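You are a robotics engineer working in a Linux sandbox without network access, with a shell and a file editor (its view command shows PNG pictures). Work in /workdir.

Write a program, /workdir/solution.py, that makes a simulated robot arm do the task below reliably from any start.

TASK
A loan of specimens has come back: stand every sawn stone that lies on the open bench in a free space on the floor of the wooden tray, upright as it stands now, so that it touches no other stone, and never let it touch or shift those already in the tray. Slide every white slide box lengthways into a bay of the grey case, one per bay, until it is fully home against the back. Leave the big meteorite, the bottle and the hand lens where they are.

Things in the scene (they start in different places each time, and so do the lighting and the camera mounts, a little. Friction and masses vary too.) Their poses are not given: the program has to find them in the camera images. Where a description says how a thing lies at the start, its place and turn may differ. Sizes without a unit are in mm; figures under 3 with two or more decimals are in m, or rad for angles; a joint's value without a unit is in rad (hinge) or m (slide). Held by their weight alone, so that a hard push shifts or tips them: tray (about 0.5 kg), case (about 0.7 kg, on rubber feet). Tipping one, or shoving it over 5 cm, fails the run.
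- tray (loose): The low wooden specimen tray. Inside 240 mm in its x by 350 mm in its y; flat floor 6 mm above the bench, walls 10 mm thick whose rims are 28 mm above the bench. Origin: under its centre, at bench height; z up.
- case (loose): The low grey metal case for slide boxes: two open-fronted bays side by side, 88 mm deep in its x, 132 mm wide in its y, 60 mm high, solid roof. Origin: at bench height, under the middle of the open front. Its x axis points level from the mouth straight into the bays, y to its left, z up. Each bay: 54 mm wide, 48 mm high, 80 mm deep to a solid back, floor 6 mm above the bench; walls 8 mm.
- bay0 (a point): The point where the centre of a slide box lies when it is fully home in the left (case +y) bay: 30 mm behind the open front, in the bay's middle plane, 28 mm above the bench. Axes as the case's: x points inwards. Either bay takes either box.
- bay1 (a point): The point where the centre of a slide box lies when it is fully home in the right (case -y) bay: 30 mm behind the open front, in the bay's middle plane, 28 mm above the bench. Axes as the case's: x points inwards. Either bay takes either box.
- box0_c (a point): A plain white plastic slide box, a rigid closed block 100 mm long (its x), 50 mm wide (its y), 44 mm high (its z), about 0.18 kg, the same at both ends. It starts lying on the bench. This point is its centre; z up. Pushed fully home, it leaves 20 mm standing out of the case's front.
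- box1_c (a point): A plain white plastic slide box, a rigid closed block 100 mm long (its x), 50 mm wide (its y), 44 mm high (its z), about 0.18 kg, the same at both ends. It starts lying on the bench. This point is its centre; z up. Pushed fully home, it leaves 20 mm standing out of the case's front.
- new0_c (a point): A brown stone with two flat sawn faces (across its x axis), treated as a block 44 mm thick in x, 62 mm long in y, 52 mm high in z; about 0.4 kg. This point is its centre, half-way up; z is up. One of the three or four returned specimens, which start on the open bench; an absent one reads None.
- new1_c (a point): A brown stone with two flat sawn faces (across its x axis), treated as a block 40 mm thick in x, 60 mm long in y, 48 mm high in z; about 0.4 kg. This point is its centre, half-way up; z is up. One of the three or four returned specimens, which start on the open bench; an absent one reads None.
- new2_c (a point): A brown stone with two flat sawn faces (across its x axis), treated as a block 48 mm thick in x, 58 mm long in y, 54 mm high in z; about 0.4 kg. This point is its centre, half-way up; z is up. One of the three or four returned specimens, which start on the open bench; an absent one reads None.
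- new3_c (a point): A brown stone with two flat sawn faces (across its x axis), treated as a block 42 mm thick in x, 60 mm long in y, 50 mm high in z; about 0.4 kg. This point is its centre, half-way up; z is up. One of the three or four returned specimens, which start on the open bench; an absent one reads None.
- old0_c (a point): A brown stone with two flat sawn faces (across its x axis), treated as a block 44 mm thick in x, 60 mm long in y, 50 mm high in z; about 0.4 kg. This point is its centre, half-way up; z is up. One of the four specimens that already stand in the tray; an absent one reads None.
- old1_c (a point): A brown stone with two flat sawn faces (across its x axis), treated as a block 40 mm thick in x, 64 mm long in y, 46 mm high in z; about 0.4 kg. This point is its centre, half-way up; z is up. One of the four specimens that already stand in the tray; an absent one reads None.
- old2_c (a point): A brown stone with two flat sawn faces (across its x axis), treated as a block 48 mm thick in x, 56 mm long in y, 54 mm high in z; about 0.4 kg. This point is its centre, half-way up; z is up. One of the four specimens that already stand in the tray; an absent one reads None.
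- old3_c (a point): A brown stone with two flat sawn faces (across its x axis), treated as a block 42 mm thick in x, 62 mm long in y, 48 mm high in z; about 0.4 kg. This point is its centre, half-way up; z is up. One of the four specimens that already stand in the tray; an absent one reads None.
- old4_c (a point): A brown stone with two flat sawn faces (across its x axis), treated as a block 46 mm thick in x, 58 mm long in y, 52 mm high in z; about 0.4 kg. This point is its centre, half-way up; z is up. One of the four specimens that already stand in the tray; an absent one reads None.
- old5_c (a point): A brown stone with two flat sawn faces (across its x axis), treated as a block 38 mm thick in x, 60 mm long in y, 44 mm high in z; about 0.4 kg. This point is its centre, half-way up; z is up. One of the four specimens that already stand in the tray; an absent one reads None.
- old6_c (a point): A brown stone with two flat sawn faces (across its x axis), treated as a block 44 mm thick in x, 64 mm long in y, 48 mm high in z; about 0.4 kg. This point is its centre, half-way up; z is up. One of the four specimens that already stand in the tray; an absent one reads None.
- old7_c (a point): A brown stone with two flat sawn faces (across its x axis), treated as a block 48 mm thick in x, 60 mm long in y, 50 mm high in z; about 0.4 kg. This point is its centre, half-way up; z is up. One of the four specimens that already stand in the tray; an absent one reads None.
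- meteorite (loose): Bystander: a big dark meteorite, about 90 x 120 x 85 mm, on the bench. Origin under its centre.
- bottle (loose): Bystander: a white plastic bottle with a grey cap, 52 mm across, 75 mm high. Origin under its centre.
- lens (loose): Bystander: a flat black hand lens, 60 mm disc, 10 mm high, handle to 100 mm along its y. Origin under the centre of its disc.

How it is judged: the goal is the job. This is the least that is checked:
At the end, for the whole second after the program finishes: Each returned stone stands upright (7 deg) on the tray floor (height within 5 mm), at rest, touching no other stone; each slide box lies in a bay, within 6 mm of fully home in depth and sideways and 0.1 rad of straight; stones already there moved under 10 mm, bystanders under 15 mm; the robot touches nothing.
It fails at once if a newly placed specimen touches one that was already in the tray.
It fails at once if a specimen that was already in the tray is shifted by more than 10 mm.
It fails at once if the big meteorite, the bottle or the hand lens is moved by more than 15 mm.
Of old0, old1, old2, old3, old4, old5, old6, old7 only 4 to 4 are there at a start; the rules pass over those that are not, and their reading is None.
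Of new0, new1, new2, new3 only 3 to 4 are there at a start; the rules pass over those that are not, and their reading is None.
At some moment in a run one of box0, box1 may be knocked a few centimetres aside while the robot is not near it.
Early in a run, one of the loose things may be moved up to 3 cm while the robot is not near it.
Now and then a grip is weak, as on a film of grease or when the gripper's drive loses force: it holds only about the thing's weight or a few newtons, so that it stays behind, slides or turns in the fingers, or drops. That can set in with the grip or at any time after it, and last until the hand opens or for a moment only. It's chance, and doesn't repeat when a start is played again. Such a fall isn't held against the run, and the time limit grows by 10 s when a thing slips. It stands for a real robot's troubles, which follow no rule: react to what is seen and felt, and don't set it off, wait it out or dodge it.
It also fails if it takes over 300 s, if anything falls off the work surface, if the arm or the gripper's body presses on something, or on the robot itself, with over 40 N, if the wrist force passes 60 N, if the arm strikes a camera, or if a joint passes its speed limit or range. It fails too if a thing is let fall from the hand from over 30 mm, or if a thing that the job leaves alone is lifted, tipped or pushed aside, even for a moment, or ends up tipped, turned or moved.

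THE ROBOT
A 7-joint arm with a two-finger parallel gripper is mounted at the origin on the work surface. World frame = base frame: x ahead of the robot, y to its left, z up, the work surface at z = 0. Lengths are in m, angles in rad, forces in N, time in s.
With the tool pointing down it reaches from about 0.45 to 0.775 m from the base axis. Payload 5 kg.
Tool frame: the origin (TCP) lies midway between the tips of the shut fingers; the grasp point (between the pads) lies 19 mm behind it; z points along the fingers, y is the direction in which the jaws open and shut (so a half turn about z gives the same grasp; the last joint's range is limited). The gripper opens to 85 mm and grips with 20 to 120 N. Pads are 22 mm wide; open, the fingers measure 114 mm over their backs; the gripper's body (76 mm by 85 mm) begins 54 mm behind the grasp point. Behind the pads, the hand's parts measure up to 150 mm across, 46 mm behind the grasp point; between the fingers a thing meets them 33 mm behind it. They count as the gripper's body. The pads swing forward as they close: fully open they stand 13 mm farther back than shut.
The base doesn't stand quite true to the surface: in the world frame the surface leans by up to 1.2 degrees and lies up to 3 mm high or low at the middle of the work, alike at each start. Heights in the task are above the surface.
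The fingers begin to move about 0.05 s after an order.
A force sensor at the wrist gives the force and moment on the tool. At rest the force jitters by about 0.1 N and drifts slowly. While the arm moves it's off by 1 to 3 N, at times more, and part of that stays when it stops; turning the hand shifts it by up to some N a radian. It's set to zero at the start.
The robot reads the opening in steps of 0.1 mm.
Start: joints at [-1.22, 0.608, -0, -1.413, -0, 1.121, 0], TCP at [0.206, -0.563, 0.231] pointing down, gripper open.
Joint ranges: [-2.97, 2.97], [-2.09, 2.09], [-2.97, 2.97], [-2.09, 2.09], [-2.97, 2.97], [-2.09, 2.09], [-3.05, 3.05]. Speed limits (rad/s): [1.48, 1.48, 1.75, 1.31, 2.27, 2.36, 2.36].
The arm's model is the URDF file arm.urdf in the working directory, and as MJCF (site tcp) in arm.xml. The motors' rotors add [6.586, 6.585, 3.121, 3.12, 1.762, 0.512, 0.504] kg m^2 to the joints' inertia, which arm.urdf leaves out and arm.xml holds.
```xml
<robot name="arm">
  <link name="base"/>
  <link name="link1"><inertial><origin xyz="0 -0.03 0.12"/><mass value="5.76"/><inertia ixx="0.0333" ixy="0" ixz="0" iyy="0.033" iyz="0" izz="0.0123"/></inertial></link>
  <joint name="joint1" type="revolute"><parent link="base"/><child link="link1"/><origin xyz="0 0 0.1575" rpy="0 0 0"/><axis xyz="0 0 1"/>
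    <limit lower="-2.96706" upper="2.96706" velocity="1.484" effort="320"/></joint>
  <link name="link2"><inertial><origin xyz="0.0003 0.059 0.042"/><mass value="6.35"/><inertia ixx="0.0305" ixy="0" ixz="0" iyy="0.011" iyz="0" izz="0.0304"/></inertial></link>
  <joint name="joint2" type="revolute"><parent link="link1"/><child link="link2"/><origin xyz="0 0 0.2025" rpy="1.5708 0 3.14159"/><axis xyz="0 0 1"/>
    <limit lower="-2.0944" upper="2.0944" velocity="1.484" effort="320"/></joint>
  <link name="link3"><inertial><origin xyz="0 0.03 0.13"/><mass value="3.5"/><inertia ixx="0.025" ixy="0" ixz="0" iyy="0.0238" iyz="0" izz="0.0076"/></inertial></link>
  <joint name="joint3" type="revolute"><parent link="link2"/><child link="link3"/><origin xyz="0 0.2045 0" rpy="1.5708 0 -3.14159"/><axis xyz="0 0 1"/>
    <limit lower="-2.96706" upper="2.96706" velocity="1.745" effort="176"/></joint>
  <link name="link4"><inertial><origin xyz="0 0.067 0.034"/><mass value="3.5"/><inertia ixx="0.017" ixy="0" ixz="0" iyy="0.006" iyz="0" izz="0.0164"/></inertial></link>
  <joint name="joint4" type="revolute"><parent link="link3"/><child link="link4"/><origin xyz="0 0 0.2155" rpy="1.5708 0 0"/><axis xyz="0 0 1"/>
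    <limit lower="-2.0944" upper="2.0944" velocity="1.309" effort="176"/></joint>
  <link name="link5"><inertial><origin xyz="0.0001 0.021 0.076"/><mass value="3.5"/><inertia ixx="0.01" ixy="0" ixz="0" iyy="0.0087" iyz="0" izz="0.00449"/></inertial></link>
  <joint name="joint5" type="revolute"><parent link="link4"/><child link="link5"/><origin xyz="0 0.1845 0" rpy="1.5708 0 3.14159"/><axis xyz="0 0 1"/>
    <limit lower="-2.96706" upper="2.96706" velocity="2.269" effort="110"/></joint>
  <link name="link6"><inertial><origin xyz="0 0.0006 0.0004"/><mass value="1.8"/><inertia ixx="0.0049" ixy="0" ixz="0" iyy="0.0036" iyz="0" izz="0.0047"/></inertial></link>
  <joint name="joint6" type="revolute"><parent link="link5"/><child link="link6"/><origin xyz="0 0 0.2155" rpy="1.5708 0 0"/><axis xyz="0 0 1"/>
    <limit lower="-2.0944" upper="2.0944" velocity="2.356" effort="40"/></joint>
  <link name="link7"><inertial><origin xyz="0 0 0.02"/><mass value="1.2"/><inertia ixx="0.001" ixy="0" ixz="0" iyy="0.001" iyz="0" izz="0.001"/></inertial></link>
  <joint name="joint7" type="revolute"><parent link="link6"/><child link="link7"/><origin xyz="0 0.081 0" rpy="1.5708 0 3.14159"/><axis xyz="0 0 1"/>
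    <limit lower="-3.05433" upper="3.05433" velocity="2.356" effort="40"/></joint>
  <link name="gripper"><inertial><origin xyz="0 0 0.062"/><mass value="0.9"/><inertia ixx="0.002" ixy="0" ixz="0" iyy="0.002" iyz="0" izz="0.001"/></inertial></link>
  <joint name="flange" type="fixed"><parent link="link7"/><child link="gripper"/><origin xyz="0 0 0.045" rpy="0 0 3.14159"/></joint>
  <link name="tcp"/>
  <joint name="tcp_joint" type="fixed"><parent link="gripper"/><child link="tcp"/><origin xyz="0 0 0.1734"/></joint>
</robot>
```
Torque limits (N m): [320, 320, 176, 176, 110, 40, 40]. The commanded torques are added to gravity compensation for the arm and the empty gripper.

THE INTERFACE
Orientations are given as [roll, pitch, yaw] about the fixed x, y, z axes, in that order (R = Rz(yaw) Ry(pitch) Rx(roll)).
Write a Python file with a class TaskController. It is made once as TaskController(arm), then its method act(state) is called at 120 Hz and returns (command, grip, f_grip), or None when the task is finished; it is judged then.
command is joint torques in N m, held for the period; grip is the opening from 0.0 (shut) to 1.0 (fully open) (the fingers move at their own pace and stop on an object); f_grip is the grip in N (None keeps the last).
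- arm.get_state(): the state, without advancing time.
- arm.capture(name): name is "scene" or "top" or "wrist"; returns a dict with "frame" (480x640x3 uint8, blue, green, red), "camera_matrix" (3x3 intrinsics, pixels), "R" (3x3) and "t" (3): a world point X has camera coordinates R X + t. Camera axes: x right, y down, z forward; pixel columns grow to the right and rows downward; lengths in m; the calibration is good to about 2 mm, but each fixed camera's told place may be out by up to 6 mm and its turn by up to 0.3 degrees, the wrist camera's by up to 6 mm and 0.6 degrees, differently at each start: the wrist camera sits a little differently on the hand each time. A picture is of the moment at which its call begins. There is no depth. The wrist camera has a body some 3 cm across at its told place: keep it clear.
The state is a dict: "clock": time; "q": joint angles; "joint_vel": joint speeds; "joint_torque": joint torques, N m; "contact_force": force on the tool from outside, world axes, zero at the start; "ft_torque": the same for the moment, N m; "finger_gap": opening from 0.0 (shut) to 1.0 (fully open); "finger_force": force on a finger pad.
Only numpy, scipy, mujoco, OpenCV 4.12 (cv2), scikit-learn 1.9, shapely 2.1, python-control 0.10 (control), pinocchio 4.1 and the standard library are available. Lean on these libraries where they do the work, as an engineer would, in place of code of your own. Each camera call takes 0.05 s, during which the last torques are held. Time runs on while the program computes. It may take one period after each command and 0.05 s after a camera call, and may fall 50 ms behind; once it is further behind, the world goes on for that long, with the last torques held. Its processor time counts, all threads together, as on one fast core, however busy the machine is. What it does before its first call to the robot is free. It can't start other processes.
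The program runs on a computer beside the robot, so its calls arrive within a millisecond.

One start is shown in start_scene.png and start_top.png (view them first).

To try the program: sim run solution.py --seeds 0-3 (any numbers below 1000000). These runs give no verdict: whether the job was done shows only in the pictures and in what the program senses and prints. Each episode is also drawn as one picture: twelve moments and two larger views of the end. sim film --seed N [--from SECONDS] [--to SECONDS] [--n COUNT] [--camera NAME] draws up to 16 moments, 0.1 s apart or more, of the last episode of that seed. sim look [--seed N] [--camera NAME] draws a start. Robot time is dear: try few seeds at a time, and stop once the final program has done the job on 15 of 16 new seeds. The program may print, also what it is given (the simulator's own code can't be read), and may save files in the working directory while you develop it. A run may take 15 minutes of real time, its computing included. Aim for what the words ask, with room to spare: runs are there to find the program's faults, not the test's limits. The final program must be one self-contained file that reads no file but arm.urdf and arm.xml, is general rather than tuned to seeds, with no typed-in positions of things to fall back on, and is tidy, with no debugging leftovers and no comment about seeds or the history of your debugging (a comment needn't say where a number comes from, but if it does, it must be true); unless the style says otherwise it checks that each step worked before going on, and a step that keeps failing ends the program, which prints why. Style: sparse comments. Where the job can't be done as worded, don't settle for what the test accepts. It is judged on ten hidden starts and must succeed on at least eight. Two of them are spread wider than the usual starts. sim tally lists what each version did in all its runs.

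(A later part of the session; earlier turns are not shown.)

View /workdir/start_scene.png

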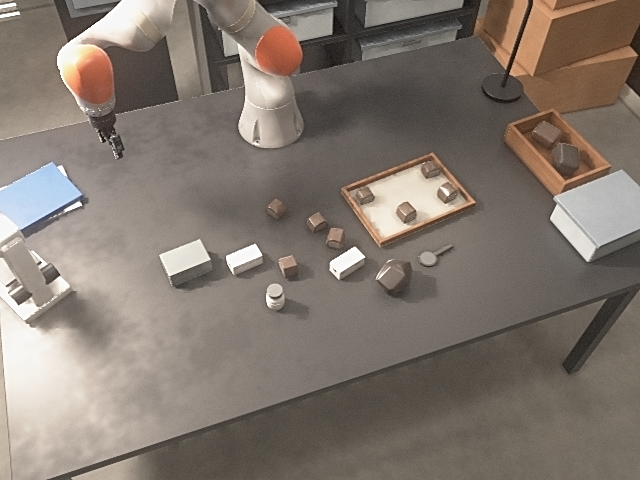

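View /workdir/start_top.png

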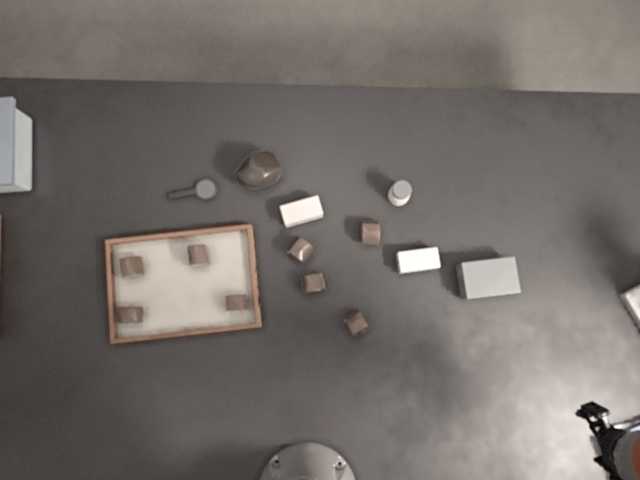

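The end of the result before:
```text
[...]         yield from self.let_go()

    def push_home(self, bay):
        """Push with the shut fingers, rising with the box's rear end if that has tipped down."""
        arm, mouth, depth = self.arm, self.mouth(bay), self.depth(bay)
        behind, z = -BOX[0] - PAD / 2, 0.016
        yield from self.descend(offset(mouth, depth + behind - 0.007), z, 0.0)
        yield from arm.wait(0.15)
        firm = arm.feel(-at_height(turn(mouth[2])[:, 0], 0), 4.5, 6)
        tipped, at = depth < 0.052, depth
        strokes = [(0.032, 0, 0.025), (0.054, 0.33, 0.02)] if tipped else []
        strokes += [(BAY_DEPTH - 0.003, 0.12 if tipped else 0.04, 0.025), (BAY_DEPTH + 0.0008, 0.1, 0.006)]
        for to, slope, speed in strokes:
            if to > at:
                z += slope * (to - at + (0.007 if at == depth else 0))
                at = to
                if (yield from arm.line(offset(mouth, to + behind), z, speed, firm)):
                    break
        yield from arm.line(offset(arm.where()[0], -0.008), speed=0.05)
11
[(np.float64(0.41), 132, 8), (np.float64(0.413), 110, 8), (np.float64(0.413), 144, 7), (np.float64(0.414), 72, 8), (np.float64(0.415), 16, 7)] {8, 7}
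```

```bash
cd /workdir; python - <<'E'
exec(open('/workdir/dev/ed.py').read())
rep('''def wrap(angle, period=2 * np.pi):
    return (angle + period / 2) % period - period / 2''','''def wrap(angle):
    return (angle + np.pi) % (2 * np.pi) - np.pi''')
rep("def peaks(score, radius, floor):","def peaks(score, radius, least):"); rep("(score > floor))","(score > least))")
rep("def find_stones(view, tray, avoid, floor):","def find_stones(view, tray, avoid, least):"); rep("peaks(score, 12, floor)","peaks(score, 12, least)")
rep("self.view, self.pose, self.step = view, np.asarray(pose, float), step","self.pose, self.step = np.asarray(pose, float), step")
rep("for score, pose in search_rectangles(view, cv2.blur(coarse","for _, pose in search_rectangles(view, cv2.blur(coarse")
rep("def sees(self, pixels, border=4):","def sees(self, pixels, border):")
rep('''    def rays(self, pixels):
        return at_height(pixels, 1.0) @ np.linalg.inv(self.K).T @ self.R

''','')
rep("d = self.rays(pixels)","d = at_height(pixels, 1.0) @ np.linalg.inv(self.K).T @ self.R")
rep("        fall *= np.sign(fall.ravel()[np.abs(fall).argmax(axis=1) + len(steps) * np.arange(len(fall))].sum())\n    rows, k = np.arange(len(fall)), fall[:, 1:-1].argmax(axis=1) + 1\n",
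    "        fall *= np.sign(fall[rows, np.abs(fall).argmax(axis=1)].sum())\n    k = fall[:, 1:-1].argmax(axis=1) + 1\n")
rep("    if not signed:\n        fall *=","    rows = np.arange(len(fall))\n    if not signed:\n        fall *=")
rep("OLD_STONES = 4\n","ENTERED = 0.003  # a box measured deeper than this rests on the bay's floor\nOLD_STONES = 4\nFEWEST_RETURNED = 3\n")
rep("if depth < 0.003 else","if depth < ENTERED else"); rep("if before > 0.003:","if before > ENTERED:"); rep("self.depth(bay) < 0.003:","self.depth(bay) < ENTERED:")
rep('''        if not waiting:
            return True
''','''        if not waiting:
            if len(self.stones) < OLD_STONES + FEWEST_RETURNED:
                raise StepFailed("a returned stone is neither in the tray nor seen on the bench")
            return True
''')
save()
E
sed -n 358,800p solution.py
```

```bash
cd /workdir; sed -n 800,1220p solution.py; echo; awk 'length>120{print FILENAME":"NR": "$0}' solution.py
```

```text
            stones.append(centre)
    return stones


def find_meteorite(view, avoid):
    plan = Plan(view, WORK_CENTRE, WORK_HALF, 0.04, 0.0025)
    tinted = cv2.blur(plan.sample(np.maximum(view.brown, 0.6 * view.redness)), (3, 3)) > 0.018
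    tinted = (tinted & ~plan.mask(avoid)).astype(np.uint8)
    tinted = cv2.morphologyEx(cv2.morphologyEx(tinted, cv2.MORPH_OPEN, disc(2)), cv2.MORPH_CLOSE, disc(6))
    edges = np.hypot(*np.gradient(cv2.blur(plan.sample(view.log_grey), (2, 2)))) > 0.03
    score = cv2.GaussianBlur(tinted.astype(np.float32), (0, 0), 12)
    textured = cv2.blur(edges.astype(np.float32), (41, 41)) > 0.08
    for cell in peaks(score * textured, 8, 0.35)[0]:
        centre = plan.bench(cell)
        if in_work_area(centre):
            body = cv2.morphologyEx(tinted, cv2.MORPH_OPEN, disc(5))
            highlights = edges & (cv2.dilate(body, disc(7)) > 0) & ~plan.mask(avoid)
            points = plan.bench(np.argwhere(body | highlights)[:, ::-1])
            return shapely.MultiPoint(points[np.hypot(*(points - centre).T) < 0.066]).convex_hull.buffer(0.002, 2)
    raise StepFailed("the top camera does not see the meteorite")


def find_round_things(view, avoid):
    """Footprints of the bottle and the lens: the two best bright discs, the brighter first."""
    plan = Plan(view, WORK_CENTRE, WORK_HALF, 0.06, 0.0025)
    flat = plan.sample(view.log_grey)
    gx, gy = (cv2.Sobel(flat, cv2.CV_32F, dx, 1 - dx, scale=0.25) for dx in (1, 0))
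    rims = []
    for angle in np.arange(12) * np.pi / 6:
        c, s = np.cos(angle), np.sin(angle)
        fall = cv2.dilate(-(gx * np.float32(c) + gy * np.float32(s)), disc(2))
        rims.append(np.roll(fall / (np.abs(fall) + 0.12), (-round(9.5 * s), -round(9.5 * c)), (0, 1)))
    score = cv2.blur(np.sort(rims, axis=0)[:9].mean(axis=0) * ~plan.mask(avoid), (3, 3))
    cells = []
    for cell in peaks(score, 12, 0.05)[0]:
        if in_work_area(plan.bench(cell)) and all(distance(cell, other) > 16 for other in cells):
            cells.append(cell)
    if len(cells) < 2:
        raise StepFailed("the top camera does not see the bottle and the lens")
    brightness = cv2.dilate(cv2.blur(flat, (3, 3)), disc(9))
    bottle, lens = sorted(cells[:2], key=lambda cell: -brightness[cell[1], cell[0]])
    lens = view.on_plane(view.project(at_height(plan.bench(lens), 0.06)), 0.01)
    handles = np.array([to_bench(np.r_[lens, yaw], [(x, 0) for x in np.linspace(0.04, 0.1, 20)])
                        for yaw in np.arange(48) * np.pi / 24])
    edges = cv2.dilate(np.hypot(*np.gradient(view.log_grey)), disc(3))
    strength = cv2.remap(edges, view.project(at_height(handles, 0.005)).astype(np.float32), None, cv2.INTER_LINEAR)
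    strength[shapely.contains_xy(shapely.union_all(avoid), handles[..., 0], handles[..., 1])] = 0.02
    handle = shapely.LineString([lens, handles[np.minimum(strength, 0.05).sum(axis=1).argmax(), -1]])
    bottle = [view.on_plane(view.project(at_height(plan.bench(bottle), 0.06)), z) for z in (0.055, 0.075)]
    return (shapely.LineString(bottle).buffer(0.031, 4),
            shapely.Point(lens).buffer(0.032, 4).union(handle.buffer(0.014, 2)))


def find_layout(view, last, free_boxes, stowed):
    tray = find_large(view, TRAY, last and last.tray, [])
    tray_shape = rectangle(tray, TRAY)
    case = find_large(view, CASE, last and last.case, [tray_shape])
    known = [rectangle(case, CASE)] + stowed
    boxes = find_boxes(view, free_boxes, known + [tray_shape])
    known += [rectangle(box, BOX) for box in boxes]
    plain = [shapely.Point(stone).buffer(0.03, 4) for stone in find_stones(view, tray, known, 0.68)]
    meteorite = find_meteorite(view, [shape.buffer(0.008) for shape in known + plain + [tray_shape]])
    stones = find_stones(view, tray, known + [meteorite], 0.43)
    known += [tray_shape, meteorite] + [shapely.Point(stone).buffer(0.03, 4) for stone in stones]
    bottle, lens = find_round_things(view, [shape.buffer(0.01) for shape in known])
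    return Layout(tray, case, boxes, stones, meteorite, bottle, lens)


# ---------------------------------------------------------------- close views from the wrist camera

@dataclass(eq=False)
class Stone:
    pose: np.ndarray
    size: np.ndarray
    floor: float
    spot: np.ndarray = None  # where the top camera sees it

    @property
    def shape(self):
        return rectangle(self.pose, self.size)


def stone_outline(view, centre, floor, obstacles):
    """Hulls of a stone seen from above: of its coloured part, and with its edge-on facets. None if it is not there."""
    z = floor + 0.035
    plan = Plan(view, (*centre[:2], 0), 0.07, z, 0.001)
    near = np.hypot(*(np.indices(2 * plan.middle + 1) - plan.middle[0])) * plan.step
    core = near < 0.024
    usable = core | (near < 0.06) & ~plan.mask([shadow(view, o.shape, o.height, z).buffer(0.002) for o in obstacles])
    brown, redness, grey = (plan.sample(image) for image in (view.brown, view.redness, view.grey))
    if np.percentile(redness[core], 85) < 0.05:
        return None
    coloured = (brown > max(0.035, 0.45 * np.percentile(brown[core], 75))) | (redness > 0.11)
    glare = (grey > max(0.85, 1.2 * np.median(grey[usable & (near > 0.045)]))) & (near < 0.035)
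    body = cv2.morphologyEx(((coloured | glare) & usable).astype(np.uint8), cv2.MORPH_OPEN, disc(2))
    labels = cv2.connectedComponents(body)[1]
    body = np.isin(labels, labels[core & (body > 0)])
    edges = cv2.Canny((255 * np.sqrt(grey)).astype(np.uint8), 14, 26, L2gradient=True) > 0
    fringe = edges & usable & (cv2.dilate(body.astype(np.uint8), disc(5)) > 0)
    hulls = [shapely.MultiPoint(plan.bench(np.argwhere(mask)[:, ::-1])).convex_hull for mask in (body, body | fringe)]
    return hulls if hulls[0].area > 0.0002 else None


def enclose(hull, yaw):
    local = np.array(hull.exterior.coords) @ turn(yaw)
    middle = (local.max(axis=0) + local.min(axis=0)) / 2
    return np.r_[turn(yaw) @ middle, yaw], np.ptp(local, axis=0)


def patch_contrast(view, face, floor):
    """How clearly the upright face at this pose shows the grey patch that sawn faces have in a brown frame."""
    y, z = np.meshgrid(0.001 * np.arange(-40, 41), 0.001 * np.arange(-15, 66))
    pixels = view.project(at_height(to_bench(face, np.stack([0 * y, y], axis=-1)), z + floor))
    redness = cv2.remap(view.redness, pixels.astype(np.float32), None, cv2.INTER_LINEAR)
    posts = cv2.dilate(cv2.blur(redness, (3, 13)), np.ones((1, 7)))
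    lintel = cv2.dilate(cv2.blur(redness, (21, 3)), np.ones((7, 1)))
    frame = np.min([np.roll(posts, 21, 1), np.roll(posts, -21, 1), np.roll(lintel, -15, 0)], axis=0)
    return float((frame - cv2.blur(redness, (25, 15)))[29:48, 32:49].max())


def grip_edges(view, tcp, tool, width):
    """Edge strength across a held stone's top, sampled as if it had sunk by 0, 3 ... 30 mm."""
    x, y = np.meshgrid(np.arange(-0.022, 0.04, 0.0005), np.arange(0.009 - width / 2, width / 2 - 0.009, 0.002))
    top = tcp + at_height(np.c_[x.ravel(), y.ravel()], -0.026) @ tool.T
    pixels = view.project(top + 0.003 * np.arange(11)[:, None, None] * tool[:, 2]).astype(np.float32)
    edges = sum(np.abs(np.gradient(cv2.blur(image, (7, 1)), axis=0)) for image in (view.log_grey, 3 * view.redness))
    return cv2.remap(edges / (edges + 0.03), pixels, None, cv2.INTER_LINEAR)


def has_sunk(first, now):
    match = np.corrcoef(first[0], now)[0, 1:]
    return match[3:].max() > max(0.4, match[:2].max() + 0.2)


def box_at_bay(view, mouth):
    """Pose of a box that lies in, or lined up with, the bay with this mouth; None if there is none."""
    stub = (0.016, BOX[1], 0.047)
    found = search_rectangles(view, view.log_grey, stub, offset(mouth, -0.065), (0.06, 0.014),
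                              mouth[2] + 0.06 * np.arange(-3, 4), 0.001)
    for score, end in found[:10]:
        pose = offset(end, (BOX[0] - stub[0]) / 2)
        x = to_local(mouth, pose[:2])[0]
        size = (*BOX[:2], BOX[2] + (FLOOR if x > 0.002 else 0))
        fit = score > 0.25 and fit_rectangle(view, view.grey, pose, size, up_to=min(BOX[0] / 2, -x - 0.003))
        if fit and np.abs(fit[1].errors(fit[0])).mean() < 1.5:
            depth = to_local(mouth, fit[0][:2])[0] + BOX[0] / 2
            aside = to_local(mouth, offset(fit[0], BOX[0] / 2 - max(depth, 0))[:2])[1]
            if -0.03 < depth < BAY_DEPTH + 0.004 and abs(aside) < (0.008 if depth < ENTERED else 0.005):
                return fit[0]
    return None


def held_box(view, pose, rise):
    """(x, y, yaw, rise, pitch) of the box in the hand, from its nose and sides; None if it is far off."""
    state = np.r_[pose, 0, 0]
    for reach in (14, 10):
        outline = Outline(view, view.grey, state[:3], (*BOX[:2], BOX[2] + rise), reach)
        outline.sides.pop(2, None)
        if len(outline.sides) < 3:
            return None
        state = least_squares(lambda s: outline.errors(s[:3], *s[3:]), state, x_scale=(1, 1, 20, 1, 20)).x
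    return state + (0, 0, 0, rise, 0)


# ---------------------------------------------------------------- planning

REACH = (0.425, 0.795)  # with the tool pointing straight down
LEANING_REACH = 0.37
GRASP_HEIGHTS = (0.015, 0.028)  # of the TCP above the thing's foot: usual, and clear of the tray's rim
MAX_GAP = 0.085
FINGER = 0.0145
PAD = 0.022


@dataclass
class Obstacle:
    name: str
    shape: shapely.Polygon
    height: float
    penalty: float  # how much worse than open bench it is to carry something over it


@dataclass
class Grasp:
    pose: np.ndarray  # of the thing, turned so that the jaws close along its y
    size: tuple
    floor: float
    shift: float  # of the tool along the thing's x
    z: float
    gap: float
    room: float

    def parts(self):
        """(shift, size, height above the thing's foot) of the thing and of the hand as it lets go."""
        hand = hand_parts(self.size[1] + 0.008)
        return [(0.0, self.size, 0.0)] + [(self.shift, size, self.z + above) for size, above in hand]


def within_reach(xy, nearest=REACH[0]):
    radius = np.linalg.norm(np.asarray(xy)[..., :2], axis=-1)
    return (radius > nearest) & (radius < REACH[1])


def hand_parts(gap):
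    """(size in tool x and y, height of the underside above the TCP) of fingers, linkage and body."""
    return [((PAD + 0.003, gap + 2 * FINGER), 0.002), ((0.030, gap + 0.044), 0.038),
            ((0.040, gap + 0.066), 0.046), ((0.080, max(0.130, gap + 0.066)), 0.070)]


def hand_clearance(pose, z, gap, obstacles):
    room = 0.05
    for size, above in hand_parts(gap):
        part = rectangle(pose, size)
        for o in obstacles:
            if o.height > z + above:
                room = min(room, part.distance(o.shape) or -np.sqrt(part.intersection(o.shape).area))
    return room


def choose_grasp(pose, size, floor, shifts, obstacles):
    """The grasp with the most room for the fingers, near the thing's middle if that will do."""
    near = [o for o in obstacles if o.shape.distance(shapely.Point(pose[:2])) < 0.12]
    options = []
    for shift, z, play in product(shifts, GRASP_HEIGHTS, (0.011, 0.008, 0.005, 0.003)):
        tool, gap = offset(pose, shift), min(size[1] + 2 * play, MAX_GAP)
        room = min(play, hand_clearance(tool, floor + z, gap, near)) if within_reach(tool, LEANING_REACH) else -1.0
        options.append(Grasp(pose, size, floor, shift, z, gap, room))
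    return max(options, key=lambda g: g.room + 2 * min(g.room, 0.004) - 0.25 * abs(g.shift) - 0.55 * g.z)


def box_distance(centres, halves, centre, half):
    gap = np.abs(centres - centre) - halves - half
    return np.linalg.norm(np.maximum(gap, 0), axis=-1) + np.minimum(gap.max(axis=-1), 0)


def free_places(tray, standing, tall, count):
    """Poses on the tray floor for `count` stones, spread for the most room; returns (room, pose) pairs."""
    inner = np.array(TRAY[:2]) / 2 - TRAY_WALL
    x, y, across = (g.ravel() for g in np.meshgrid(np.arange(-0.09, 0.091, 0.004), np.arange(-0.144, 0.145, 0.004), (0, 1)))
    keep = within_reach(to_bench(tray, np.c_[x, y]), LEANING_REACH + 0.015)
    centres, across = np.c_[x, y][keep], across[keep]

    def halves(hx, hy):
        return np.where(across[:, None], (hy, hx), (hx, hy))

    def bounds(shape):
        local = to_local(tray, shape.exterior.coords)
        return (local.max(axis=0) + local.min(axis=0)) / 2, np.ptp(local, axis=0) / 2

    body = halves(STONE[0] / 2, STONE[1] / 2)
    fingers = halves(STONE[0] / 2 + FINGER + 0.005, 0.014)
    base = (inner - np.abs(centres) - np.maximum(body, fingers)).min(axis=1)
    too_near = REACH[0] - np.linalg.norm(to_bench(tray, centres), axis=1)
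    base = np.minimum(2 * base + 0.002, np.where(too_near > 0, 0.012 - 0.15 * too_near, 0.03))
    for shape in standing:
        base = np.minimum(base, box_distance(centres, body, *bounds(shape)))
        base = np.minimum(base, box_distance(centres, fingers, *bounds(shape)) - 0.004)
    for shape in tall:
        base = np.minimum(base, box_distance(centres, halves(0.062, 0.02), *bounds(shape)) + 0.005)

    def beside(i):
        return np.min([box_distance(centres, body, centres[i], body[i]),
                       box_distance(centres, fingers, centres[i], body[i]),
                       box_distance(centres, body, centres[i], fingers[i])], axis=0) + 0.002

    best, rng = (-np.inf, []), np.random.default_rng(0)
    for _ in range(10):
        chosen, limits = [], []
        lean = 0.04 * centres @ rng.normal(size=2)
        for _ in range(count):
            chosen.append((np.minimum(np.min([base] + limits, axis=0), 0.010) * 10 + lean - 0.003 * across).argmax())
            limits.append(beside(chosen[-1]))
        for k in list(range(count)) * 3:
            chosen[k] = (np.min([base] + limits[:k] + limits[k + 1:], axis=0) - 0.001 * across).argmax()
            limits[k] = beside(chosen[k])
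        rooms = [min([base[i]] + [limit[i] for j, limit in enumerate(limits) if j != k]) for k, i in enumerate(chosen)]
        if min(rooms) + 0.1 * sum(rooms) > best[0]:
            best = (min(rooms) + 0.1 * sum(rooms), [(r, offset(tray, *centres[i], across[i] * np.pi / 2)) for r, i in zip(rooms, chosen)])
    return best[1]


def find_route(start, goal, size, obstacles):
    """Points 5 mm apart from start to goal that lead round things rather than over them."""
    step, low = 0.008, np.array([0.05, -0.76])
    grid = low + step * np.indices((98, 191)).transpose(1, 2, 0)
    cost = np.where(within_reach(grid, LEANING_REACH + 0.01) & in_work_area(grid, 0.035), 1.0, 1e4)
    cost += 200 * np.maximum(REACH[0] - np.linalg.norm(grid, axis=-1), 0)
    inner, outer = sum(size) / 4 + 0.008, np.hypot(*size) / 2 + 0.025
    for penalty in {o.penalty for o in obstacles}:
        group = [o.shape.buffer(0.02 * (o.height > 0.07), 2) for o in obstacles if o.penalty == penalty]
        shape = shapely.union_all(group).buffer(step / 2, 2)
        apart = step * ndimage.distance_transform_edt(~shapely.contains_xy(shape, grid[..., 0], grid[..., 1])) + step / 2
        cost += penalty * np.clip((inner - apart) / 0.02, 0, 1) + np.clip((outer - apart) / 0.02, 0, 1.5)
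    index = np.arange(cost.size).reshape(cost.shape)
    moves = [(1, 0), (0, 1), (1, 1), (1, -1), (2, 1), (2, -1), (1, 2), (1, -2)]
    a = np.concatenate([index[:-2, 2:-2].ravel()] * len(moves))
    b = np.concatenate([index[:-2, 2:-2].ravel() + i * cost.shape[1] + j for i, j in moves])
    lengths = np.repeat(np.hypot(*np.transpose(moves)), len(a) // len(moves))
    graph = sparse.csr_matrix((lengths * (cost.flat[a] + cost.flat[b]), (a, b)), shape=(cost.size,) * 2)
    first, node = (index[tuple(np.round((p[:2] - low) / step).astype(int))] for p in (start, goal))
    before = dijkstra(graph, directed=False, indices=first, return_predecessors=True)[1]
    route = [goal[:2]]
    while before[node] >= 0 and before[node] != first:
        node = before[node]
        route.append(grid.reshape(-1, 2)[node])
    line = shapely.LineString([start[:2]] + route[::-1])
    count = max(14, int(line.length / 0.005))
    xy = shapely.get_coordinates(shapely.line_interpolate_point(line, np.linspace(0, 1, count), normalized=True))
    padded = np.pad(xy, ((12, 12), (0, 0)), mode="reflect", reflect_type="odd")
    return ndimage.gaussian_filter1d(padded, 3, axis=0)[12:-12]


def plan_carry(grasp, goal, goal_floor, tray, obstacles):
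    """Along a low carry: the thing's poses, the heights of its foot, and the floor where it could be set down (else nan)."""
    xy = find_route(grasp.pose, goal, grasp.size, obstacles)
    apart = shapely.distance(shapely.points(xy), shapely.union_all([o.shape for o in obstacles]))
    freedom = ndimage.gaussian_filter1d(np.clip(apart - np.hypot(*grasp.size) / 2, 0.001, 0.03), 3)
    turned = np.r_[0, np.cumsum(freedom[1:])] / freedom[1:].sum()
    poses = np.c_[xy, grasp.pose[2] + (goal[2] - grasp.pose[2]) * turned]

    floors = np.where(shapely.contains_xy(rectangle(tray, TRAY), *xy.T), FLOOR, 0.0)
    heights, rests = floors + 0.016, floors.copy()
    for shift, size, above in grasp.parts():
        swept = np.array([rectangle(offset(pose, shift), size) for pose in poses])
        for o in obstacles:
            gaps = shapely.distance(swept, o.shape)
            margins = np.full(len(xy), 0.010 if o.name == "bystander" else 0.008 if above == 0 else 0.004)
            for end, stretch in ((0, slice(0, 10)), (-1, slice(-10, None))):  # a neighbour at either end is no reason to climb
                margins[stretch] = np.minimum(margins[stretch], max(0.003, 0.7 * gaps[end]))
            close = gaps < margins
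            heights[close] = np.maximum(heights[close], o.height + 0.015 - above)
            rests[close & (o.height > floors + above)] = np.nan
    rests[0], rests[-1] = grasp.floor, goal_floor
    run = 0.005 * np.abs(np.subtract.outer(*[np.arange(len(xy))] * 2))
    return poses, (ndimage.maximum_filter1d(heights, 5) - 0.9 * run).max(axis=1), rests


def free_bench_spot(near, size, obstacles):
    """The closest pose with the turn of `near` that has open bench all round it."""
    taken = shapely.union_all([o.shape for o in obstacles])
    xy = WORK_CENTRE[:2] + 0.02 * (np.indices((21, 41)).reshape(2, -1).T - (10, 20))
    free = within_reach(0.95 * xy) & within_reach(1.05 * xy)
    free &= shapely.distance(shapely.points(xy), taken) > max(size[:2]) / 2 + 0.04
    if not free.any():
        raise StepFailed("there is no free bench to put a thing aside on")
    return np.r_[min(xy[free], key=lambda p: distance(p, near)), near[2]]


# ---------------------------------------------------------------- the arm

DT = 1 / 120
UP = np.array([0.0, 0.0, 1.0])
JOINT_RANGE = np.array([2.9, 2.05, 2.9, 2.075, 2.9, 1.85, 2.98])
JOINT_SPEED = 0.78 * np.array([1.48, 1.48, 1.75, 1.31, 2.27, 2.36, 2.36])
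TORQUE_LIMIT = np.array([320, 320, 176, 176, 110, 40, 40])
SHOULDER, UPPER_ARM, FOREARM, HAND = 0.36, 0.42, 0.40, 0.2994
SENSED_MASS = 2.15  # what the force sensor feels when the empty hand accelerates
SAFE_Z = 0.115  # TCP height that clears everything on the bench


def tool_down(yaws):
    return Rotation.from_euler("xyz", np.stack(np.broadcast_arrays(np.pi, 0, yaws), axis=-1))


def lean_needed(xy):
    """Rotation vectors that keep the wrist in reach when the TCP is close to the base."""
    radius = np.linalg.norm(xy, axis=-1, keepdims=True)
    return np.maximum(REACH[0] - radius, 0) / HAND * np.cross(UP, at_height(xy / radius, 0))


class Arm:
    """Computed-torque tracking; every motion is a generator that yields once per period."""

    def __init__(self):
        self.model = mujoco.MjModel.from_xml_path("arm.xml")
        self.model.opt.gravity[:] = 0
        self.model.opt.disableflags |= mujoco.mjtDisableBit.mjDSBL_CONSTRAINT
        self.data = mujoco.MjData(self.model)
        self.rig = Rig()
        self.zero_turn = self.forward(np.zeros(7))[1]
        self.target = self.clock = self.q = self.qd = self.gap = self.pad_force = None
        self.speed, self.acceleration, self.bias = np.zeros((3, 7))
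        self.opening, self.squeeze = 1.0, 25.0
        self.coasting = False
        self.fixed_lean = None
        self.forces = deque(maxlen=24)

    def sense(self, state):
        self.clock = state["clock"]
        self.q, self.qd = np.array(state["q"]), np.array(state["joint_vel"])
        self.gap = MAX_GAP * state["finger_gap"]
        self.pad_force = state["finger_force"]
        jacobian = np.zeros((3, 7))
        mujoco.mj_jacSite(self.model, self.data, jacobian, None, self.model.site("tcp").id)
        self.forces.append((state["contact_force"] + SENSED_MASS * jacobian @ self.acceleration) @ self.rig.bench_turn)
        if self.target is None:
            self.target = self.q.copy()

    def command(self):
        error = self.target - self.q
        self.data.qpos[:], self.data.qvel[:] = self.q, self.qd
        self.data.qacc[:] = self.acceleration + 625 * error + 45 * (self.speed - self.qd)
        if self.coasting:
            self.data.qacc[:] = 0
        mujoco.mj_inverse(self.model, self.data)
        torque = self.data.qfrc_inverse + self.bias
        push = np.zeros(7)
        mujoco.mj_mulM(self.model, self.data, push, np.clip(error, -0.002, 0.002))
        self.bias = self.bias + 3000 * DT * push
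        return np.clip(torque, -TORQUE_LIMIT, TORQUE_LIMIT), self.opening, self.squeeze

    def force(self, samples=4):
        return np.mean(list(self.forces)[-samples:], axis=0)

    def forward(self, q):
        self.data.qpos[:] = q
        mujoco.mj_kinematics(self.model, self.data)
        mujoco.mj_comPos(self.model, self.data)
        to_bench_axes = self.rig.bench_turn.T
        return (to_bench_axes @ (self.data.site("tcp").xpos - self.rig.bench_shift),
                to_bench_axes @ self.data.site("tcp").xmat.reshape(3, 3))

    def where(self):
        """Planar pose and height of the commanded TCP."""
        p, R = self.forward(self.target)
        return np.r_[p[:2], np.arctan2(R[1, 0] + R[0, 1], R[0, 0] - R[1, 1])], p[2]

    def inverse(self, positions, turns):
        """Elbow-up joints with joint 3 at zero, and whether each row is within the joint ranges."""
        R = self.rig.bench_turn @ turns.as_matrix().reshape(-1, 3, 3)
        wrist = np.atleast_2d(positions) @ self.rig.bench_turn.T + self.rig.bench_shift - HAND * R[:, :, 2]
        out, up = np.hypot(wrist[:, 0], wrist[:, 1]), wrist[:, 2] - SHOULDER
        cosine = (out ** 2 + up ** 2 - UPPER_ARM ** 2 - FOREARM ** 2) / (2 * UPPER_ARM * FOREARM)
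        bend = np.arccos(np.clip(cosine, -1, 1))
        q1 = np.arctan2(wrist[:, 1], wrist[:, 0])
        q2 = np.arctan2(out, up) - np.arctan2(FOREARM * np.sin(bend), UPPER_ARM + FOREARM * np.cos(bend))
        forearm = Rotation.from_euler("ZY", np.c_[q1, q2 + bend])
        hand = (forearm.inv() * Rotation.from_matrix(R @ self.zero_turn.T)).as_euler("ZYZ")
        q = np.c_[q1, q2, 0 * q1, -bend, hand]
        return q, np.all(np.abs(q) < JOINT_RANGE, axis=1) & (bend > 0.3)

    def wait(self, seconds):
        end = self.clock + seconds
```

```text
        end = self.clock + seconds
        while self.clock < end:
            yield

    def coast(self):
        """Leave only the steady torque on, so that the arm stays put while the program computes."""
        self.coasting = True
        yield
        self.coasting = False

    def play(self, joints, seconds, ramp, until=None, ease=None):
        """Follow joint waypoints, at least `seconds` a leg. `until` stops it dead, `ease` smoothly; True if one did."""
        yield from self.wait(0.03)
        legs = np.maximum(seconds, (np.abs(np.diff(joints, axis=0)) / JOINT_SPEED).max(axis=1))
        knots = np.r_[0, np.cumsum(legs + 1e-6)]
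        window = np.hanning(int(ramp / DT) + 2)
        times = np.arange(-len(window) * DT, knots[-1] + (len(window) + 1) * DT, DT)
        q = np.transpose([np.convolve(np.interp(times, knots, j), window / window.sum(), "valid") for j in joints.T])
        speed = np.gradient(q, DT, axis=0)
        acceleration = np.gradient(speed, DT, axis=0)
        place, rate, braking, halted = 0.0, 1.0, 0.0, False
        while place < len(q) - 1 and rate > 0 and not halted:
            i, last = int(place), self.clock
            self.target = q[i] + (place - i) * (q[i + 1] - q[i])
            self.speed, self.acceleration = rate * speed[i], rate ** 2 * acceleration[i] - braking * speed[i]
            if ease and not braking and ease():
                braking = 1 / 0.15
            yield
            place += rate * (self.clock - last) / DT
            rate -= braking * (self.clock - last)
            halted = bool(until and until())
        if halted:
            self.target = self.q.copy()
        elif rate > 0:
            self.target = joints[-1]
        self.speed, self.acceleration = np.zeros((2, 7))
        return halted or rate <= 0

    def swing(self, goal):
        travel = np.abs(goal - self.target).max()
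        yield from self.play(np.array([self.target, goal]), 0.15, np.clip(0.25 + travel, 0.3, 0.55))

    def joints_for(self, poses, heights):
        lean = lean_needed(poses[:, :2]) if self.fixed_lean is None else self.fixed_lean
        joints, valid = self.inverse(at_height(poses[:, :2], heights), Rotation.from_rotvec(lean) * tool_down(poses[:, 2]))
        if not valid.all() or np.abs(np.diff(joints, axis=0)).max(initial=0) > 3:
            raise StepFailed("a move would leave the arm's reach")
        return joints

    def trace(self, poses, heights, speed, until=None, ease=None):
        joints = self.joints_for(poses, heights)
        joints[0] = self.target
        lengths = np.linalg.norm(np.diff(np.c_[poses[:, :2], heights], axis=0), axis=1)
        seconds = np.maximum(lengths / speed, np.abs(np.diff(poses[:, 2])) / 1.3)
        return (yield from self.play(joints, seconds, 0.3 if speed > 0.1 else 0.2, until, ease))

    def line(self, pose=None, z=None, speed=0.2, until=None, ease=None):
        here, height = self.where()
        pose = here if pose is None else np.r_[pose[:2], here[2] + wrap(pose[2] - here[2])]
        heights = np.linspace(height, height if z is None else z, 12)
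        return (yield from self.trace(np.linspace(here, pose, 12), heights, speed, until, ease))

    def rise(self):
        if self.where()[1] < SAFE_Z - 0.005:
            yield from self.line(z=SAFE_Z, speed=0.3)

    def hover(self, pose):
        yield from self.swing(self.joints_for(pose[None], SAFE_Z)[0])

    def feel(self, direction, limit, samples=4):
        """A test that the force along `direction` has grown by `limit` from its present value."""
        rest = self.force(8)
        return lambda: (self.force(samples) - rest) @ direction > limit

    def bumped(self):
        forces = np.array(self.forces)[:, :2]
        return np.linalg.norm(forces[-4:].mean(axis=0) - forces[:10].mean(axis=0)) > 5.0

    def set_jaws(self, gap, squeeze=25.0):
        self.opening, self.squeeze = float(np.clip(gap / MAX_GAP, 0, 1)), squeeze

    def close_jaws(self, squeeze):
        """Close gently, then firmly. The pads swing down as they close, so the arm gives way afterwards."""
        yield from self.wait(0.05)
        bias = self.bias
        self.set_jaws(0)
        yield from self.await_jaws()
        self.set_jaws(0, squeeze)
        yield from self.wait(0.2)
        self.target, self.bias = self.q.copy(), bias

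    def await_jaws(self):
        yield from self.wait(0.1)
        for _ in range(20):
            before = self.gap
            yield from self.wait(0.1)
            if abs(self.gap - before) < 0.0003:
                return


# ---------------------------------------------------------------- the job

TIME_LIMIT = 300.0
MAX_FAILURES = 5
GRIP = 70.0
STONE_WIDTHS = (0.036, 0.0505)
BOX_WIDTHS = (0.046, 0.053)
HOME_TOLERANCE = 0.002
LAUNCH_GAP = 0.011  # between a lined-up box and the case
REAR_GRIP = 0.038  # behind a box's centre; lets it go past half-way in beside a box that is home
FEED_DEPTH = 0.054


class TaskController:
    def __init__(self, arm):
        self.robot, self.arm = arm, Arm()
        self.job = self.run()
        self.parked = self.camera_place = self.camera_projection = None
        self.layout = self.tray = self.case = self.tray_spot = None
        self.top_shift = np.zeros(2)
        self.stones = []
        self.places = []  # in the tray's frame: of the old stones, then of the returned ones
        self.ghosts = []  # where the top camera shows a stone and the wrist camera none
        self.in_bay, self.bays_fresh = [None, None], False
        self.load, self.failures = None, 0

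    def act(self, state):
        self.arm.sense(state)
        try:
            next(self.job)
        except StopIteration:
            return None
        return self.arm.command()

    def run(self):
        """Repeat each step, looking afresh every time, until it finds nothing left to do."""
        arm = self.arm
        self.parked = arm.q.copy()
        view = View(self.robot.capture("wrist"), arm.rig, True)
        tcp, tool = arm.forward(arm.q)
        self.camera_place, self.camera_projection = (view.centre - tcp) @ tool, view.K @ view.R @ tool
        for step in (self.calibrate, self.next_stone, self.next_box, self.next_stone):
            finished = False
            while not finished:
                try:
                    finished, self.failures = (yield from step()), 0
                except StepFailed as reason:
                    self.failures += 1
                    print(f"{arm.clock:.0f} s: {reason}")
                    with suppress(StepFailed):
                        yield from self.let_go()
                if self.failures == MAX_FAILURES or arm.clock > TIME_LIMIT:
                    print(f"Giving up in {step.__name__}:", "out of time." if arm.clock > TIME_LIMIT else "it keeps failing.")
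                    return
        self.report()

    def report(self):
        gap = min(a.shape.distance(b.shape) for a, b in combinations(self.stones, 2))
        shift = max(distance(stone.pose, to_bench(self.tray, place)) for stone, place in zip(self.old_stones(), self.places))
        print(f"Done after {self.arm.clock:.0f} s: {len(self.stones)} stones in the tray, at least {1000 * gap:.0f} mm apart, "
              f"the old ones within {1000 * shift:.0f} mm of their places; "
              f"the boxes {1000 * self.depth(0):.1f} and {1000 * self.depth(1):.1f} mm into bays {1000 * BAY_DEPTH:.0f} mm deep.")

    # ---- looking

    def think(self):
        yield from self.arm.wait(0.12)
        yield from self.arm.coast()

    def picture(self, name):
        yield from self.think()
        return View(self.robot.capture(name), self.arm.rig, name == "wrist")

    def viewpoints(self, target, radius, height, leans, yaws, tilt):
        """Joint angles that put the wrist camera at target + height * (lean, 1) with `radius` round it in view."""
        lean = np.repeat(np.array(leans, float), len(yaws), axis=0)
        turns = Rotation.from_rotvec(tilt * np.cross(UP, at_height(lean, 0))) * tool_down(np.tile(yaws, len(leans)))
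        ray = at_height(lean, 1.0)
        tcp = target + height * ray - turns.apply(self.camera_place)
        lowest = tcp[:, 2] - 0.06 * np.abs(turns.apply((0, 1, 0))[:, 2])
        extra = np.maximum(SAFE_Z - lowest, 0)[:, None]
        joints, valid = self.arm.inverse(tcp + extra * ray, turns)
        for edge in ((radius, 0, 0), (-radius, 0, 0), (0, radius, 0), (0, -radius, 0)):
            pixel = turns.inv().apply(edge - (height + extra) * ray) @ self.camera_projection.T
            pixel = pixel[:, :2] / pixel[:, 2:]
            valid &= np.all((pixel > 0) & (pixel < (IMAGE_WIDTH, FINGER_ROW)), axis=1)
        return joints[valid]

    def look_at(self, target, radius, height, leans=((0, 0),), yaws=None, tilt=0.5):
        """Take a wrist picture from the nearest viewpoint, or from a higher one if none is in reach."""
        arm = self.arm
        yield from arm.rise()
        if self.failures:  # a retry looks from a slightly different place
            target = target + at_height(0.01 * turn(2.0 * self.failures)[:, 0], 0)
        if yaws is None:
            yaws = arm.where()[0][2] + np.arange(16) * np.pi / 8
        for higher in (0.0, 0.07, 0.14, 0.21):
            joints = self.viewpoints(target, radius, height + higher, leans, yaws, tilt)
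            if len(joints):
                arm.set_jaws(MAX_GAP)
                yield from arm.swing(min(joints, key=lambda q: np.linalg.norm((q - arm.target) / JOINT_SPEED)))
                return (yield from self.picture("wrist"))
        raise StepFailed("the wrist camera cannot get a view that is needed")

    def survey(self):
        yield from self.arm.rise()
        yield from self.arm.swing(np.r_[self.parked[:6], np.clip(self.arm.target[6], -1.5, 1.5)])
        view = yield from self.picture("top")
        stowed = [rectangle(box - np.r_[self.top_shift, 0], BOX) for box in self.in_bay if box is not None]
        self.layout = find_layout(view, self.layout, 2 - len(stowed), stowed)
        self.ghosts = [g for g in self.ghosts if all(distance(g, stone.pose) > 0.025 for stone in self.stones)]
        self.layout.stones = [s for s in self.layout.stones if all(distance(self.corrected(s), g) > 0.008 for g in self.ghosts)]

    def corrected(self, spot):
        return np.r_[spot[:2] + self.top_shift, spot[2:]]

    def calibrate(self):
        yield from self.survey()
        case, tray = self.layout.case, self.layout.tray
        facing = np.arctan2(case[1], case[0])
        case_views = [(facing + yaw, turn(case[2]) @ lean) for yaw, lean in
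                      ((-1.5, (-0.08, 0)), (-0.8, (-0.11, 0)), (0, (-0.03, -0.17)), (0.6, (-0.05, 0.16)), (1.5, (-0.08, 0)))]
        tray_views = [(tray[2], (0.04, -0.05)), (tray[2], (-0.06, 0.1)), (tray[2] + np.pi / 2, (0, 0))]
        sightings = []
        for pose, size, height, views in ((case, CASE, 0.28, case_views), (tray, TRAY, 0.47, tray_views)):
            outlines = []
            for yaw, lean in views:
                with suppress(StepFailed):
                    view = yield from self.look_at(np.r_[pose[:2], size[2]], 0.06, height, [lean], [yaw], tilt=1.7)
                    pose, outline = measure_rectangle(view, pose, size, 0.045, (12, 7) if size == CASE else (6, 4))
                    outlines.append(outline)
            if len(outlines) < len(views) / 2:
                raise StepFailed("too few good views to calibrate the wrist camera")
            sightings.append((pose, outlines))
        yield from self.think()
        rig, (self.case, self.tray), error = fit_rig(sightings)
        if error > 0.8:
            raise StepFailed(f"the wrist views disagree by {error:.1f} pixels")
        self.arm.rig = rig
        yield from self.survey()
        pairs = ((self.case, self.layout.case, case), (self.tray, self.layout.tray, tray))
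        shifts = [measured[:2] - now[:2] for measured, now, first in pairs if distance(now, first) < 0.004]
        if not shifts:
            raise StepFailed("the case and the tray both moved during calibration")
        self.top_shift = np.mean(shifts, axis=0)
        if distance(self.layout.tray, tray) < 0.004:
            self.tray_spot = self.layout.tray
        return True

    def obstacles(self, but=None):
        """Everything on the bench, except the stone or box at `but`."""
        layout = self.layout
        fixed = [Obstacle("tray", wall, TRAY[2], 6) for wall in tray_walls(self.tray)]
        fixed.append(Obstacle("case", rectangle(self.corrected(layout.case), CASE), CASE[2], 8))
        fixed += [Obstacle("case", rectangle(box, BOX), BOX[2] + FLOOR, 8) for box in self.in_bay if box is not None]
        for shape, height in ((layout.meteorite, 0.088), (layout.bottle, 0.075), (layout.lens, 0.011)):
            fixed.append(Obstacle("bystander", shapely.transform(shape, lambda xy: xy + self.top_shift), height, 20))
        stones = [(stone.shape, stone.floor) for stone in self.stones]
        stones += [(shapely.Point(self.corrected(spot)).buffer(0.032, 4), self.floor_at(spot)) for spot in self.unmeasured()]
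        loose = [Obstacle("stone", shape, floor + STONE[2], 20 if floor else 8) for shape, floor in stones]
        loose += [Obstacle("box", rectangle(self.corrected(box), BOX), BOX[2], 8) for box in layout.boxes]
        return fixed + [o for o in loose if but is None or distance(o.shape.centroid.coords[0], but) > 0.028]

    def floor_at(self, spot):
        inside = np.abs(to_local(self.layout.tray, spot[:2])) < np.array(TRAY[:2]) / 2 - TRAY_WALL
        return FLOOR if inside.all() else 0.0

    def unmeasured(self):
        return [spot for spot in self.layout.stones if not any(stone.spot is spot for stone in self.stones)]

    def outline_from_above(self, centre, floor):
        """Hulls of the stone near `centre`, and the yaw of their sides to within a quarter turn."""
        others, seen = self.obstacles(but=centre), False
        for lean in (0.0, -0.12, 0.12):
            view = yield from self.look_at(np.r_[centre[:2], floor + 0.03], 0.05, 0.23, [(lean, lean)])
            if hulls := stone_outline(view, centre, floor, others):
                centre, last, seen = np.array(hulls[1].centroid.coords[0]), centre, True
                if distance(centre, last) < 0.014 and 0.0014 < hulls[0].area < 0.0046:
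                    return hulls, min(np.arange(0, np.pi / 2, 0.02), key=lambda yaw: enclose(hulls[0], yaw)[1].prod())
        if not seen:
            self.ghosts.append(centre)
        raise StepFailed("the wrist camera cannot make out a stone where one was expected")

    def measure_footprint(self, centre, spot=None):
        hulls, yaw = yield from self.outline_from_above(centre, FLOOR)
        self.stones.append(Stone(*enclose(hulls[1], yaw), FLOOR, spot))

    def measure_stone(self, spot):
        """Check that a stone stands upright and measure it, with the x axis of its pose across the sawn faces."""
        floor = self.floor_at(spot)
        hulls, yaw = yield from self.outline_from_above(self.corrected(spot), floor)
        pose, size = enclose(hulls[0], yaw)
        likely = yaw + np.pi / 2 * size.argmin()
        unseen, contrasts = [0, 1, 2, 3], {}
        for axis, enough in ((0, 0.06), (1, 0.03), (0, 0.03), (1, 0.015)):
            leans = {k: 0.7 * turn(likely + k * np.pi / 2)[:, 0] for k in unseen if k % 2 == axis}
            with suppress(StepFailed):
                view = yield from self.look_at(np.r_[pose[:2], floor + 0.027], 0.05, 0.21, list(leans.values()))
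                k = max(leans, key=lambda k: leans[k] @ (view.centre[:2] - pose[:2]))
                unseen.remove(k)
                side = likely + k * np.pi / 2
                contrasts[side] = patch_contrast(view, offset(np.r_[pose[:2], side], 0.022), floor)
            if max(contrasts.values(), default=0) > enough:
                break
        else:
            raise StepFailed("a stone shows no upright sawn face; it may have fallen over")
        side = max(contrasts, key=contrasts.get)
        yaw = min(side + np.arange(-0.25, 0.25, 0.01), key=lambda yaw: enclose(hulls[0], yaw)[1][0])
        (pose, size), (whole, whole_size) = (enclose(hull, yaw) for hull in hulls)
        stone = Stone(offset(pose, 0, to_local(pose, whole[:2])[1]), np.array([size[0], whole_size[1]]), floor, spot)
        self.stones = [other for other in self.stones if other.spot is not spot] + [stone]
        return stone

    def update_stones(self):
        """Survey, keep what has not moved, and measure the tray and the stones in it afresh where needed."""
        yield from self.survey()
        layout, kept = self.layout, []
        for spot, stone in product(layout.stones, self.stones):
            if distance(self.corrected(spot), stone.pose) < 0.014 and (stone.spot is None or distance(spot, stone.spot) < 0.0045):
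                stone.spot = spot
                kept.append(stone)
        self.stones = kept
        if self.tray_spot is None or np.abs((layout.tray - self.tray_spot) * (1, 1, 0.2)).max() > 0.002:
            guess = self.corrected(layout.tray)
            view = yield from self.look_at(np.r_[guess[:2], TRAY[2]], 0.06, 0.47, yaws=guess[2] + np.array([0, np.pi]))
            self.tray, self.tray_spot = measure_rectangle(view, guess, TRAY, 0.03)[0], layout.tray
        while unknown := [spot for spot in self.unmeasured() if self.floor_at(spot)]:
            spot = min(unknown, key=lambda s: distance(s, self.arm.where()[0]))
            centre = self.corrected(spot)
            if self.places and all(distance(centre, to_bench(self.tray, place)) > 0.035 for place in self.places):
                yield from self.measure_stone(spot)
                self.places.append(to_local(self.tray, centre))
            else:
                yield from self.measure_footprint(centre, spot)
        standing = [stone for stone in self.stones if stone.floor]
        if len(standing) < max(OLD_STONES, len(self.places)):
            raise StepFailed("fewer stones are seen in the tray than stood there")
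        self.places = self.places or [to_local(self.tray, stone.pose[:2]) for stone in standing]

    def update_bays(self):
        guess = self.corrected(self.layout.case)
        view = yield from self.look_at(np.r_[offset(guess, -0.028)[:2], CASE[2]], 0.05, 0.30, yaws=guess[2] + np.array([0, np.pi]))
        self.case = measure_rectangle(view, guess, CASE, 0.035)[0]
        self.in_bay = [box_at_bay(view, self.mouth(bay)) for bay in (0, 1)]
        for bay, box in enumerate(self.in_bay):
            if box is not None and self.depth(bay) < ENTERED:
                others = [o for o in self.obstacles(but=box) if o.name != "case"]
                if hand_clearance(offset(box, -REAR_GRIP), GRASP_HEIGHTS[0], BOX[1] + 0.008, others) < 0:
                    self.in_bay[bay] = None
        self.bays_fresh = True

    def mouth(self, bay):
        return offset(self.case, -CASE[0] / 2, BAY_Y[bay])

    def depth(self, bay):
        if self.in_bay[bay] is None:
            return -np.inf
        return to_local(self.mouth(bay), self.in_bay[bay][:2])[0] + BOX[0] / 2

    # ---- handling

    def descend(self, pose, z, gap):
        arm = self.arm
        yield from arm.rise()
        arm.set_jaws(gap)
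        yield from arm.hover(pose)
        yield from arm.await_jaws()
        if (yield from arm.line(z=z + 0.06, speed=0.15, until=arm.feel(UP, 8))) or \
                (yield from arm.line(z=z, speed=0.06, until=arm.feel(UP, 6))):
            raise StepFailed("the fingers met something on the way down")

    def grip(self, grasp, widths):
        arm = self.arm
        yield from self.descend(offset(grasp.pose, grasp.shift), grasp.floor + grasp.z, grasp.gap)
        self.load = replace(grasp)
        yield from arm.close_jaws(GRIP)
        self.load.z = arm.where()[1] - grasp.floor
        if not widths[0] < arm.gap < widths[1]:
            raise StepFailed(f"the jaws closed to {1000 * arm.gap:.0f} mm, which is not the expected width")
        self.load.gap = min(grasp.gap, arm.gap + 0.010)

    def load_lost(self):
        return self.arm.gap < 0.030

    def grip_weak(self):
        return self.arm.pad_force < 0.6 * GRIP

    def let_go(self):
        """Lower whatever is in the hand until it rests, open the jaws and rise."""
        arm = self.arm
        if self.load:
            rest = self.load.floor + self.load.z
            yield from arm.wait(0.1)
            landed = False
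            if not self.load_lost() and arm.where()[1] > rest + 0.01:
                landed = yield from arm.line(z=rest + 0.005, speed=0.04, until=arm.feel(UP, 5.5))
            if not self.load_lost() and arm.where()[1] > rest + 0.001 and not landed:
                yield from arm.line(z=rest - 0.003, speed=0.012, until=arm.feel(UP, 4.0))
            arm.set_jaws(self.load.gap)
            self.load = None
            yield from arm.await_jaws()
            yield from arm.line(z=arm.where()[1] + 0.045, speed=0.1)
        yield from arm.rise()
        arm.fixed_lean = None

    def slip_watch(self, by_eye):
        """A test, true from then on, that the grip has weakened or the load is seen to have sunk in it."""
        arm = self.arm
        first, looked, slipped = None, -np.inf, False

        def test():
            nonlocal first, looked, slipped
            slipped = slipped or self.grip_weak()
            if by_eye and not slipped and arm.clock > looked + 0.35:
                view = View(self.robot.capture("wrist"), arm.rig, True)
                edges, looked = grip_edges(view, *arm.forward(arm.q), arm.gap), arm.clock
                first = edges if first is None else first
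                slipped = has_sunk(first, edges)
            return slipped

        return test

solution.py:292:     return (radius > 0.33) & (radius < 0.98) & np.all(np.abs(xy[..., :2] - WORK_CENTRE[:2]) < WORK_HALF - border, axis=-1)
solution.py:357:         if (inside[cell[1], cell[0]] or in_work_area(centre)) and all(distance(centre, other) > 0.035 for other in stones):
solution.py:596:     x, y, across = (g.ravel() for g in np.meshgrid(np.arange(-0.09, 0.091, 0.004), np.arange(-0.144, 0.145, 0.004), (0, 1)))
solution.py:635:             best = (min(rooms) + 0.1 * sum(rooms), [(r, offset(tray, *centres[i], across[i] * np.pi / 2)) for r, i in zip(rooms, chosen)])
solution.py:649:         apart = step * ndimage.distance_transform_edt(~shapely.contains_xy(shape, grid[..., 0], grid[..., 1])) + step / 2
solution.py:671:     """Along a low carry: the thing's poses, the heights of its foot, and the floor where it could be set down (else nan)."""
solution.py:685:             for end, stretch in ((0, slice(0, 10)), (-1, slice(-10, None))):  # a neighbour at either end is no reason to climb
solution.py:844:         joints, valid = self.inverse(at_height(poses[:, :2], heights), Rotation.from_rotvec(lean) * tool_down(poses[:, 2]))
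solution.py:952:                     print(f"Giving up in {step.__name__}:", "out of time." if arm.clock > TIME_LIMIT else "it keeps failing.")
solution.py:958:         shift = max(distance(stone.pose, to_bench(self.tray, place)) for stone, place in zip(self.old_stones(), self.places))
solution.py:959:         print(f"Done after {self.arm.clock:.0f} s: {len(self.stones)} stones in the tray, at least {1000 * gap:.0f} mm apart, "
solution.py:961:               f"the boxes {1000 * self.depth(0):.1f} and {1000 * self.depth(1):.1f} mm into bays {1000 * BAY_DEPTH:.0f} mm deep.")
solution.py:1011:         self.layout.stones = [s for s in self.layout.stones if all(distance(self.corrected(s), g) > 0.008 for g in self.ghosts)]
solution.py:1021:                       ((-1.5, (-0.08, 0)), (-0.8, (-0.11, 0)), (0, (-0.03, -0.17)), (0.6, (-0.05, 0.16)), (1.5, (-0.08, 0)))]
solution.py:1058:         stones += [(shapely.Point(self.corrected(spot)).buffer(0.032, 4), self.floor_at(spot)) for spot in self.unmeasured()]
solution.py:1118:             if distance(self.corrected(spot), stone.pose) < 0.014 and (stone.spot is None or distance(spot, stone.spot) < 0.0045):
solution.py:1141:         view = yield from self.look_at(np.r_[offset(guess, -0.028)[:2], CASE[2]], 0.05, 0.30, yaws=guess[2] + np.array([0, np.pi]))
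solution.py:1280:         return [min(self.stones, key=lambda s: distance(s.pose, to_bench(self.tray, place))) for place in self.places[:OLD_STONES]]
solution.py:1369:         return choose_grasp(box, BOX[:2], 0.0, (0, 0.012, -0.012, 0.024, -0.024, 0.036, -0.036), self.obstacles(but=box))
solution.py:1391:         for way, stroke, (yaw, finger) in product((0, np.pi), (0.03, 0.055, 0.08, 0.11), ((0, PAD / 2), (np.pi / 2, FINGER))):
solution.py:1468:         if (yield from arm.line(offset(mouth, *from_nose + (FEED_DEPTH, 0, 0)), speed=0.03, until=caught, ease=self.grip_weak)):
```

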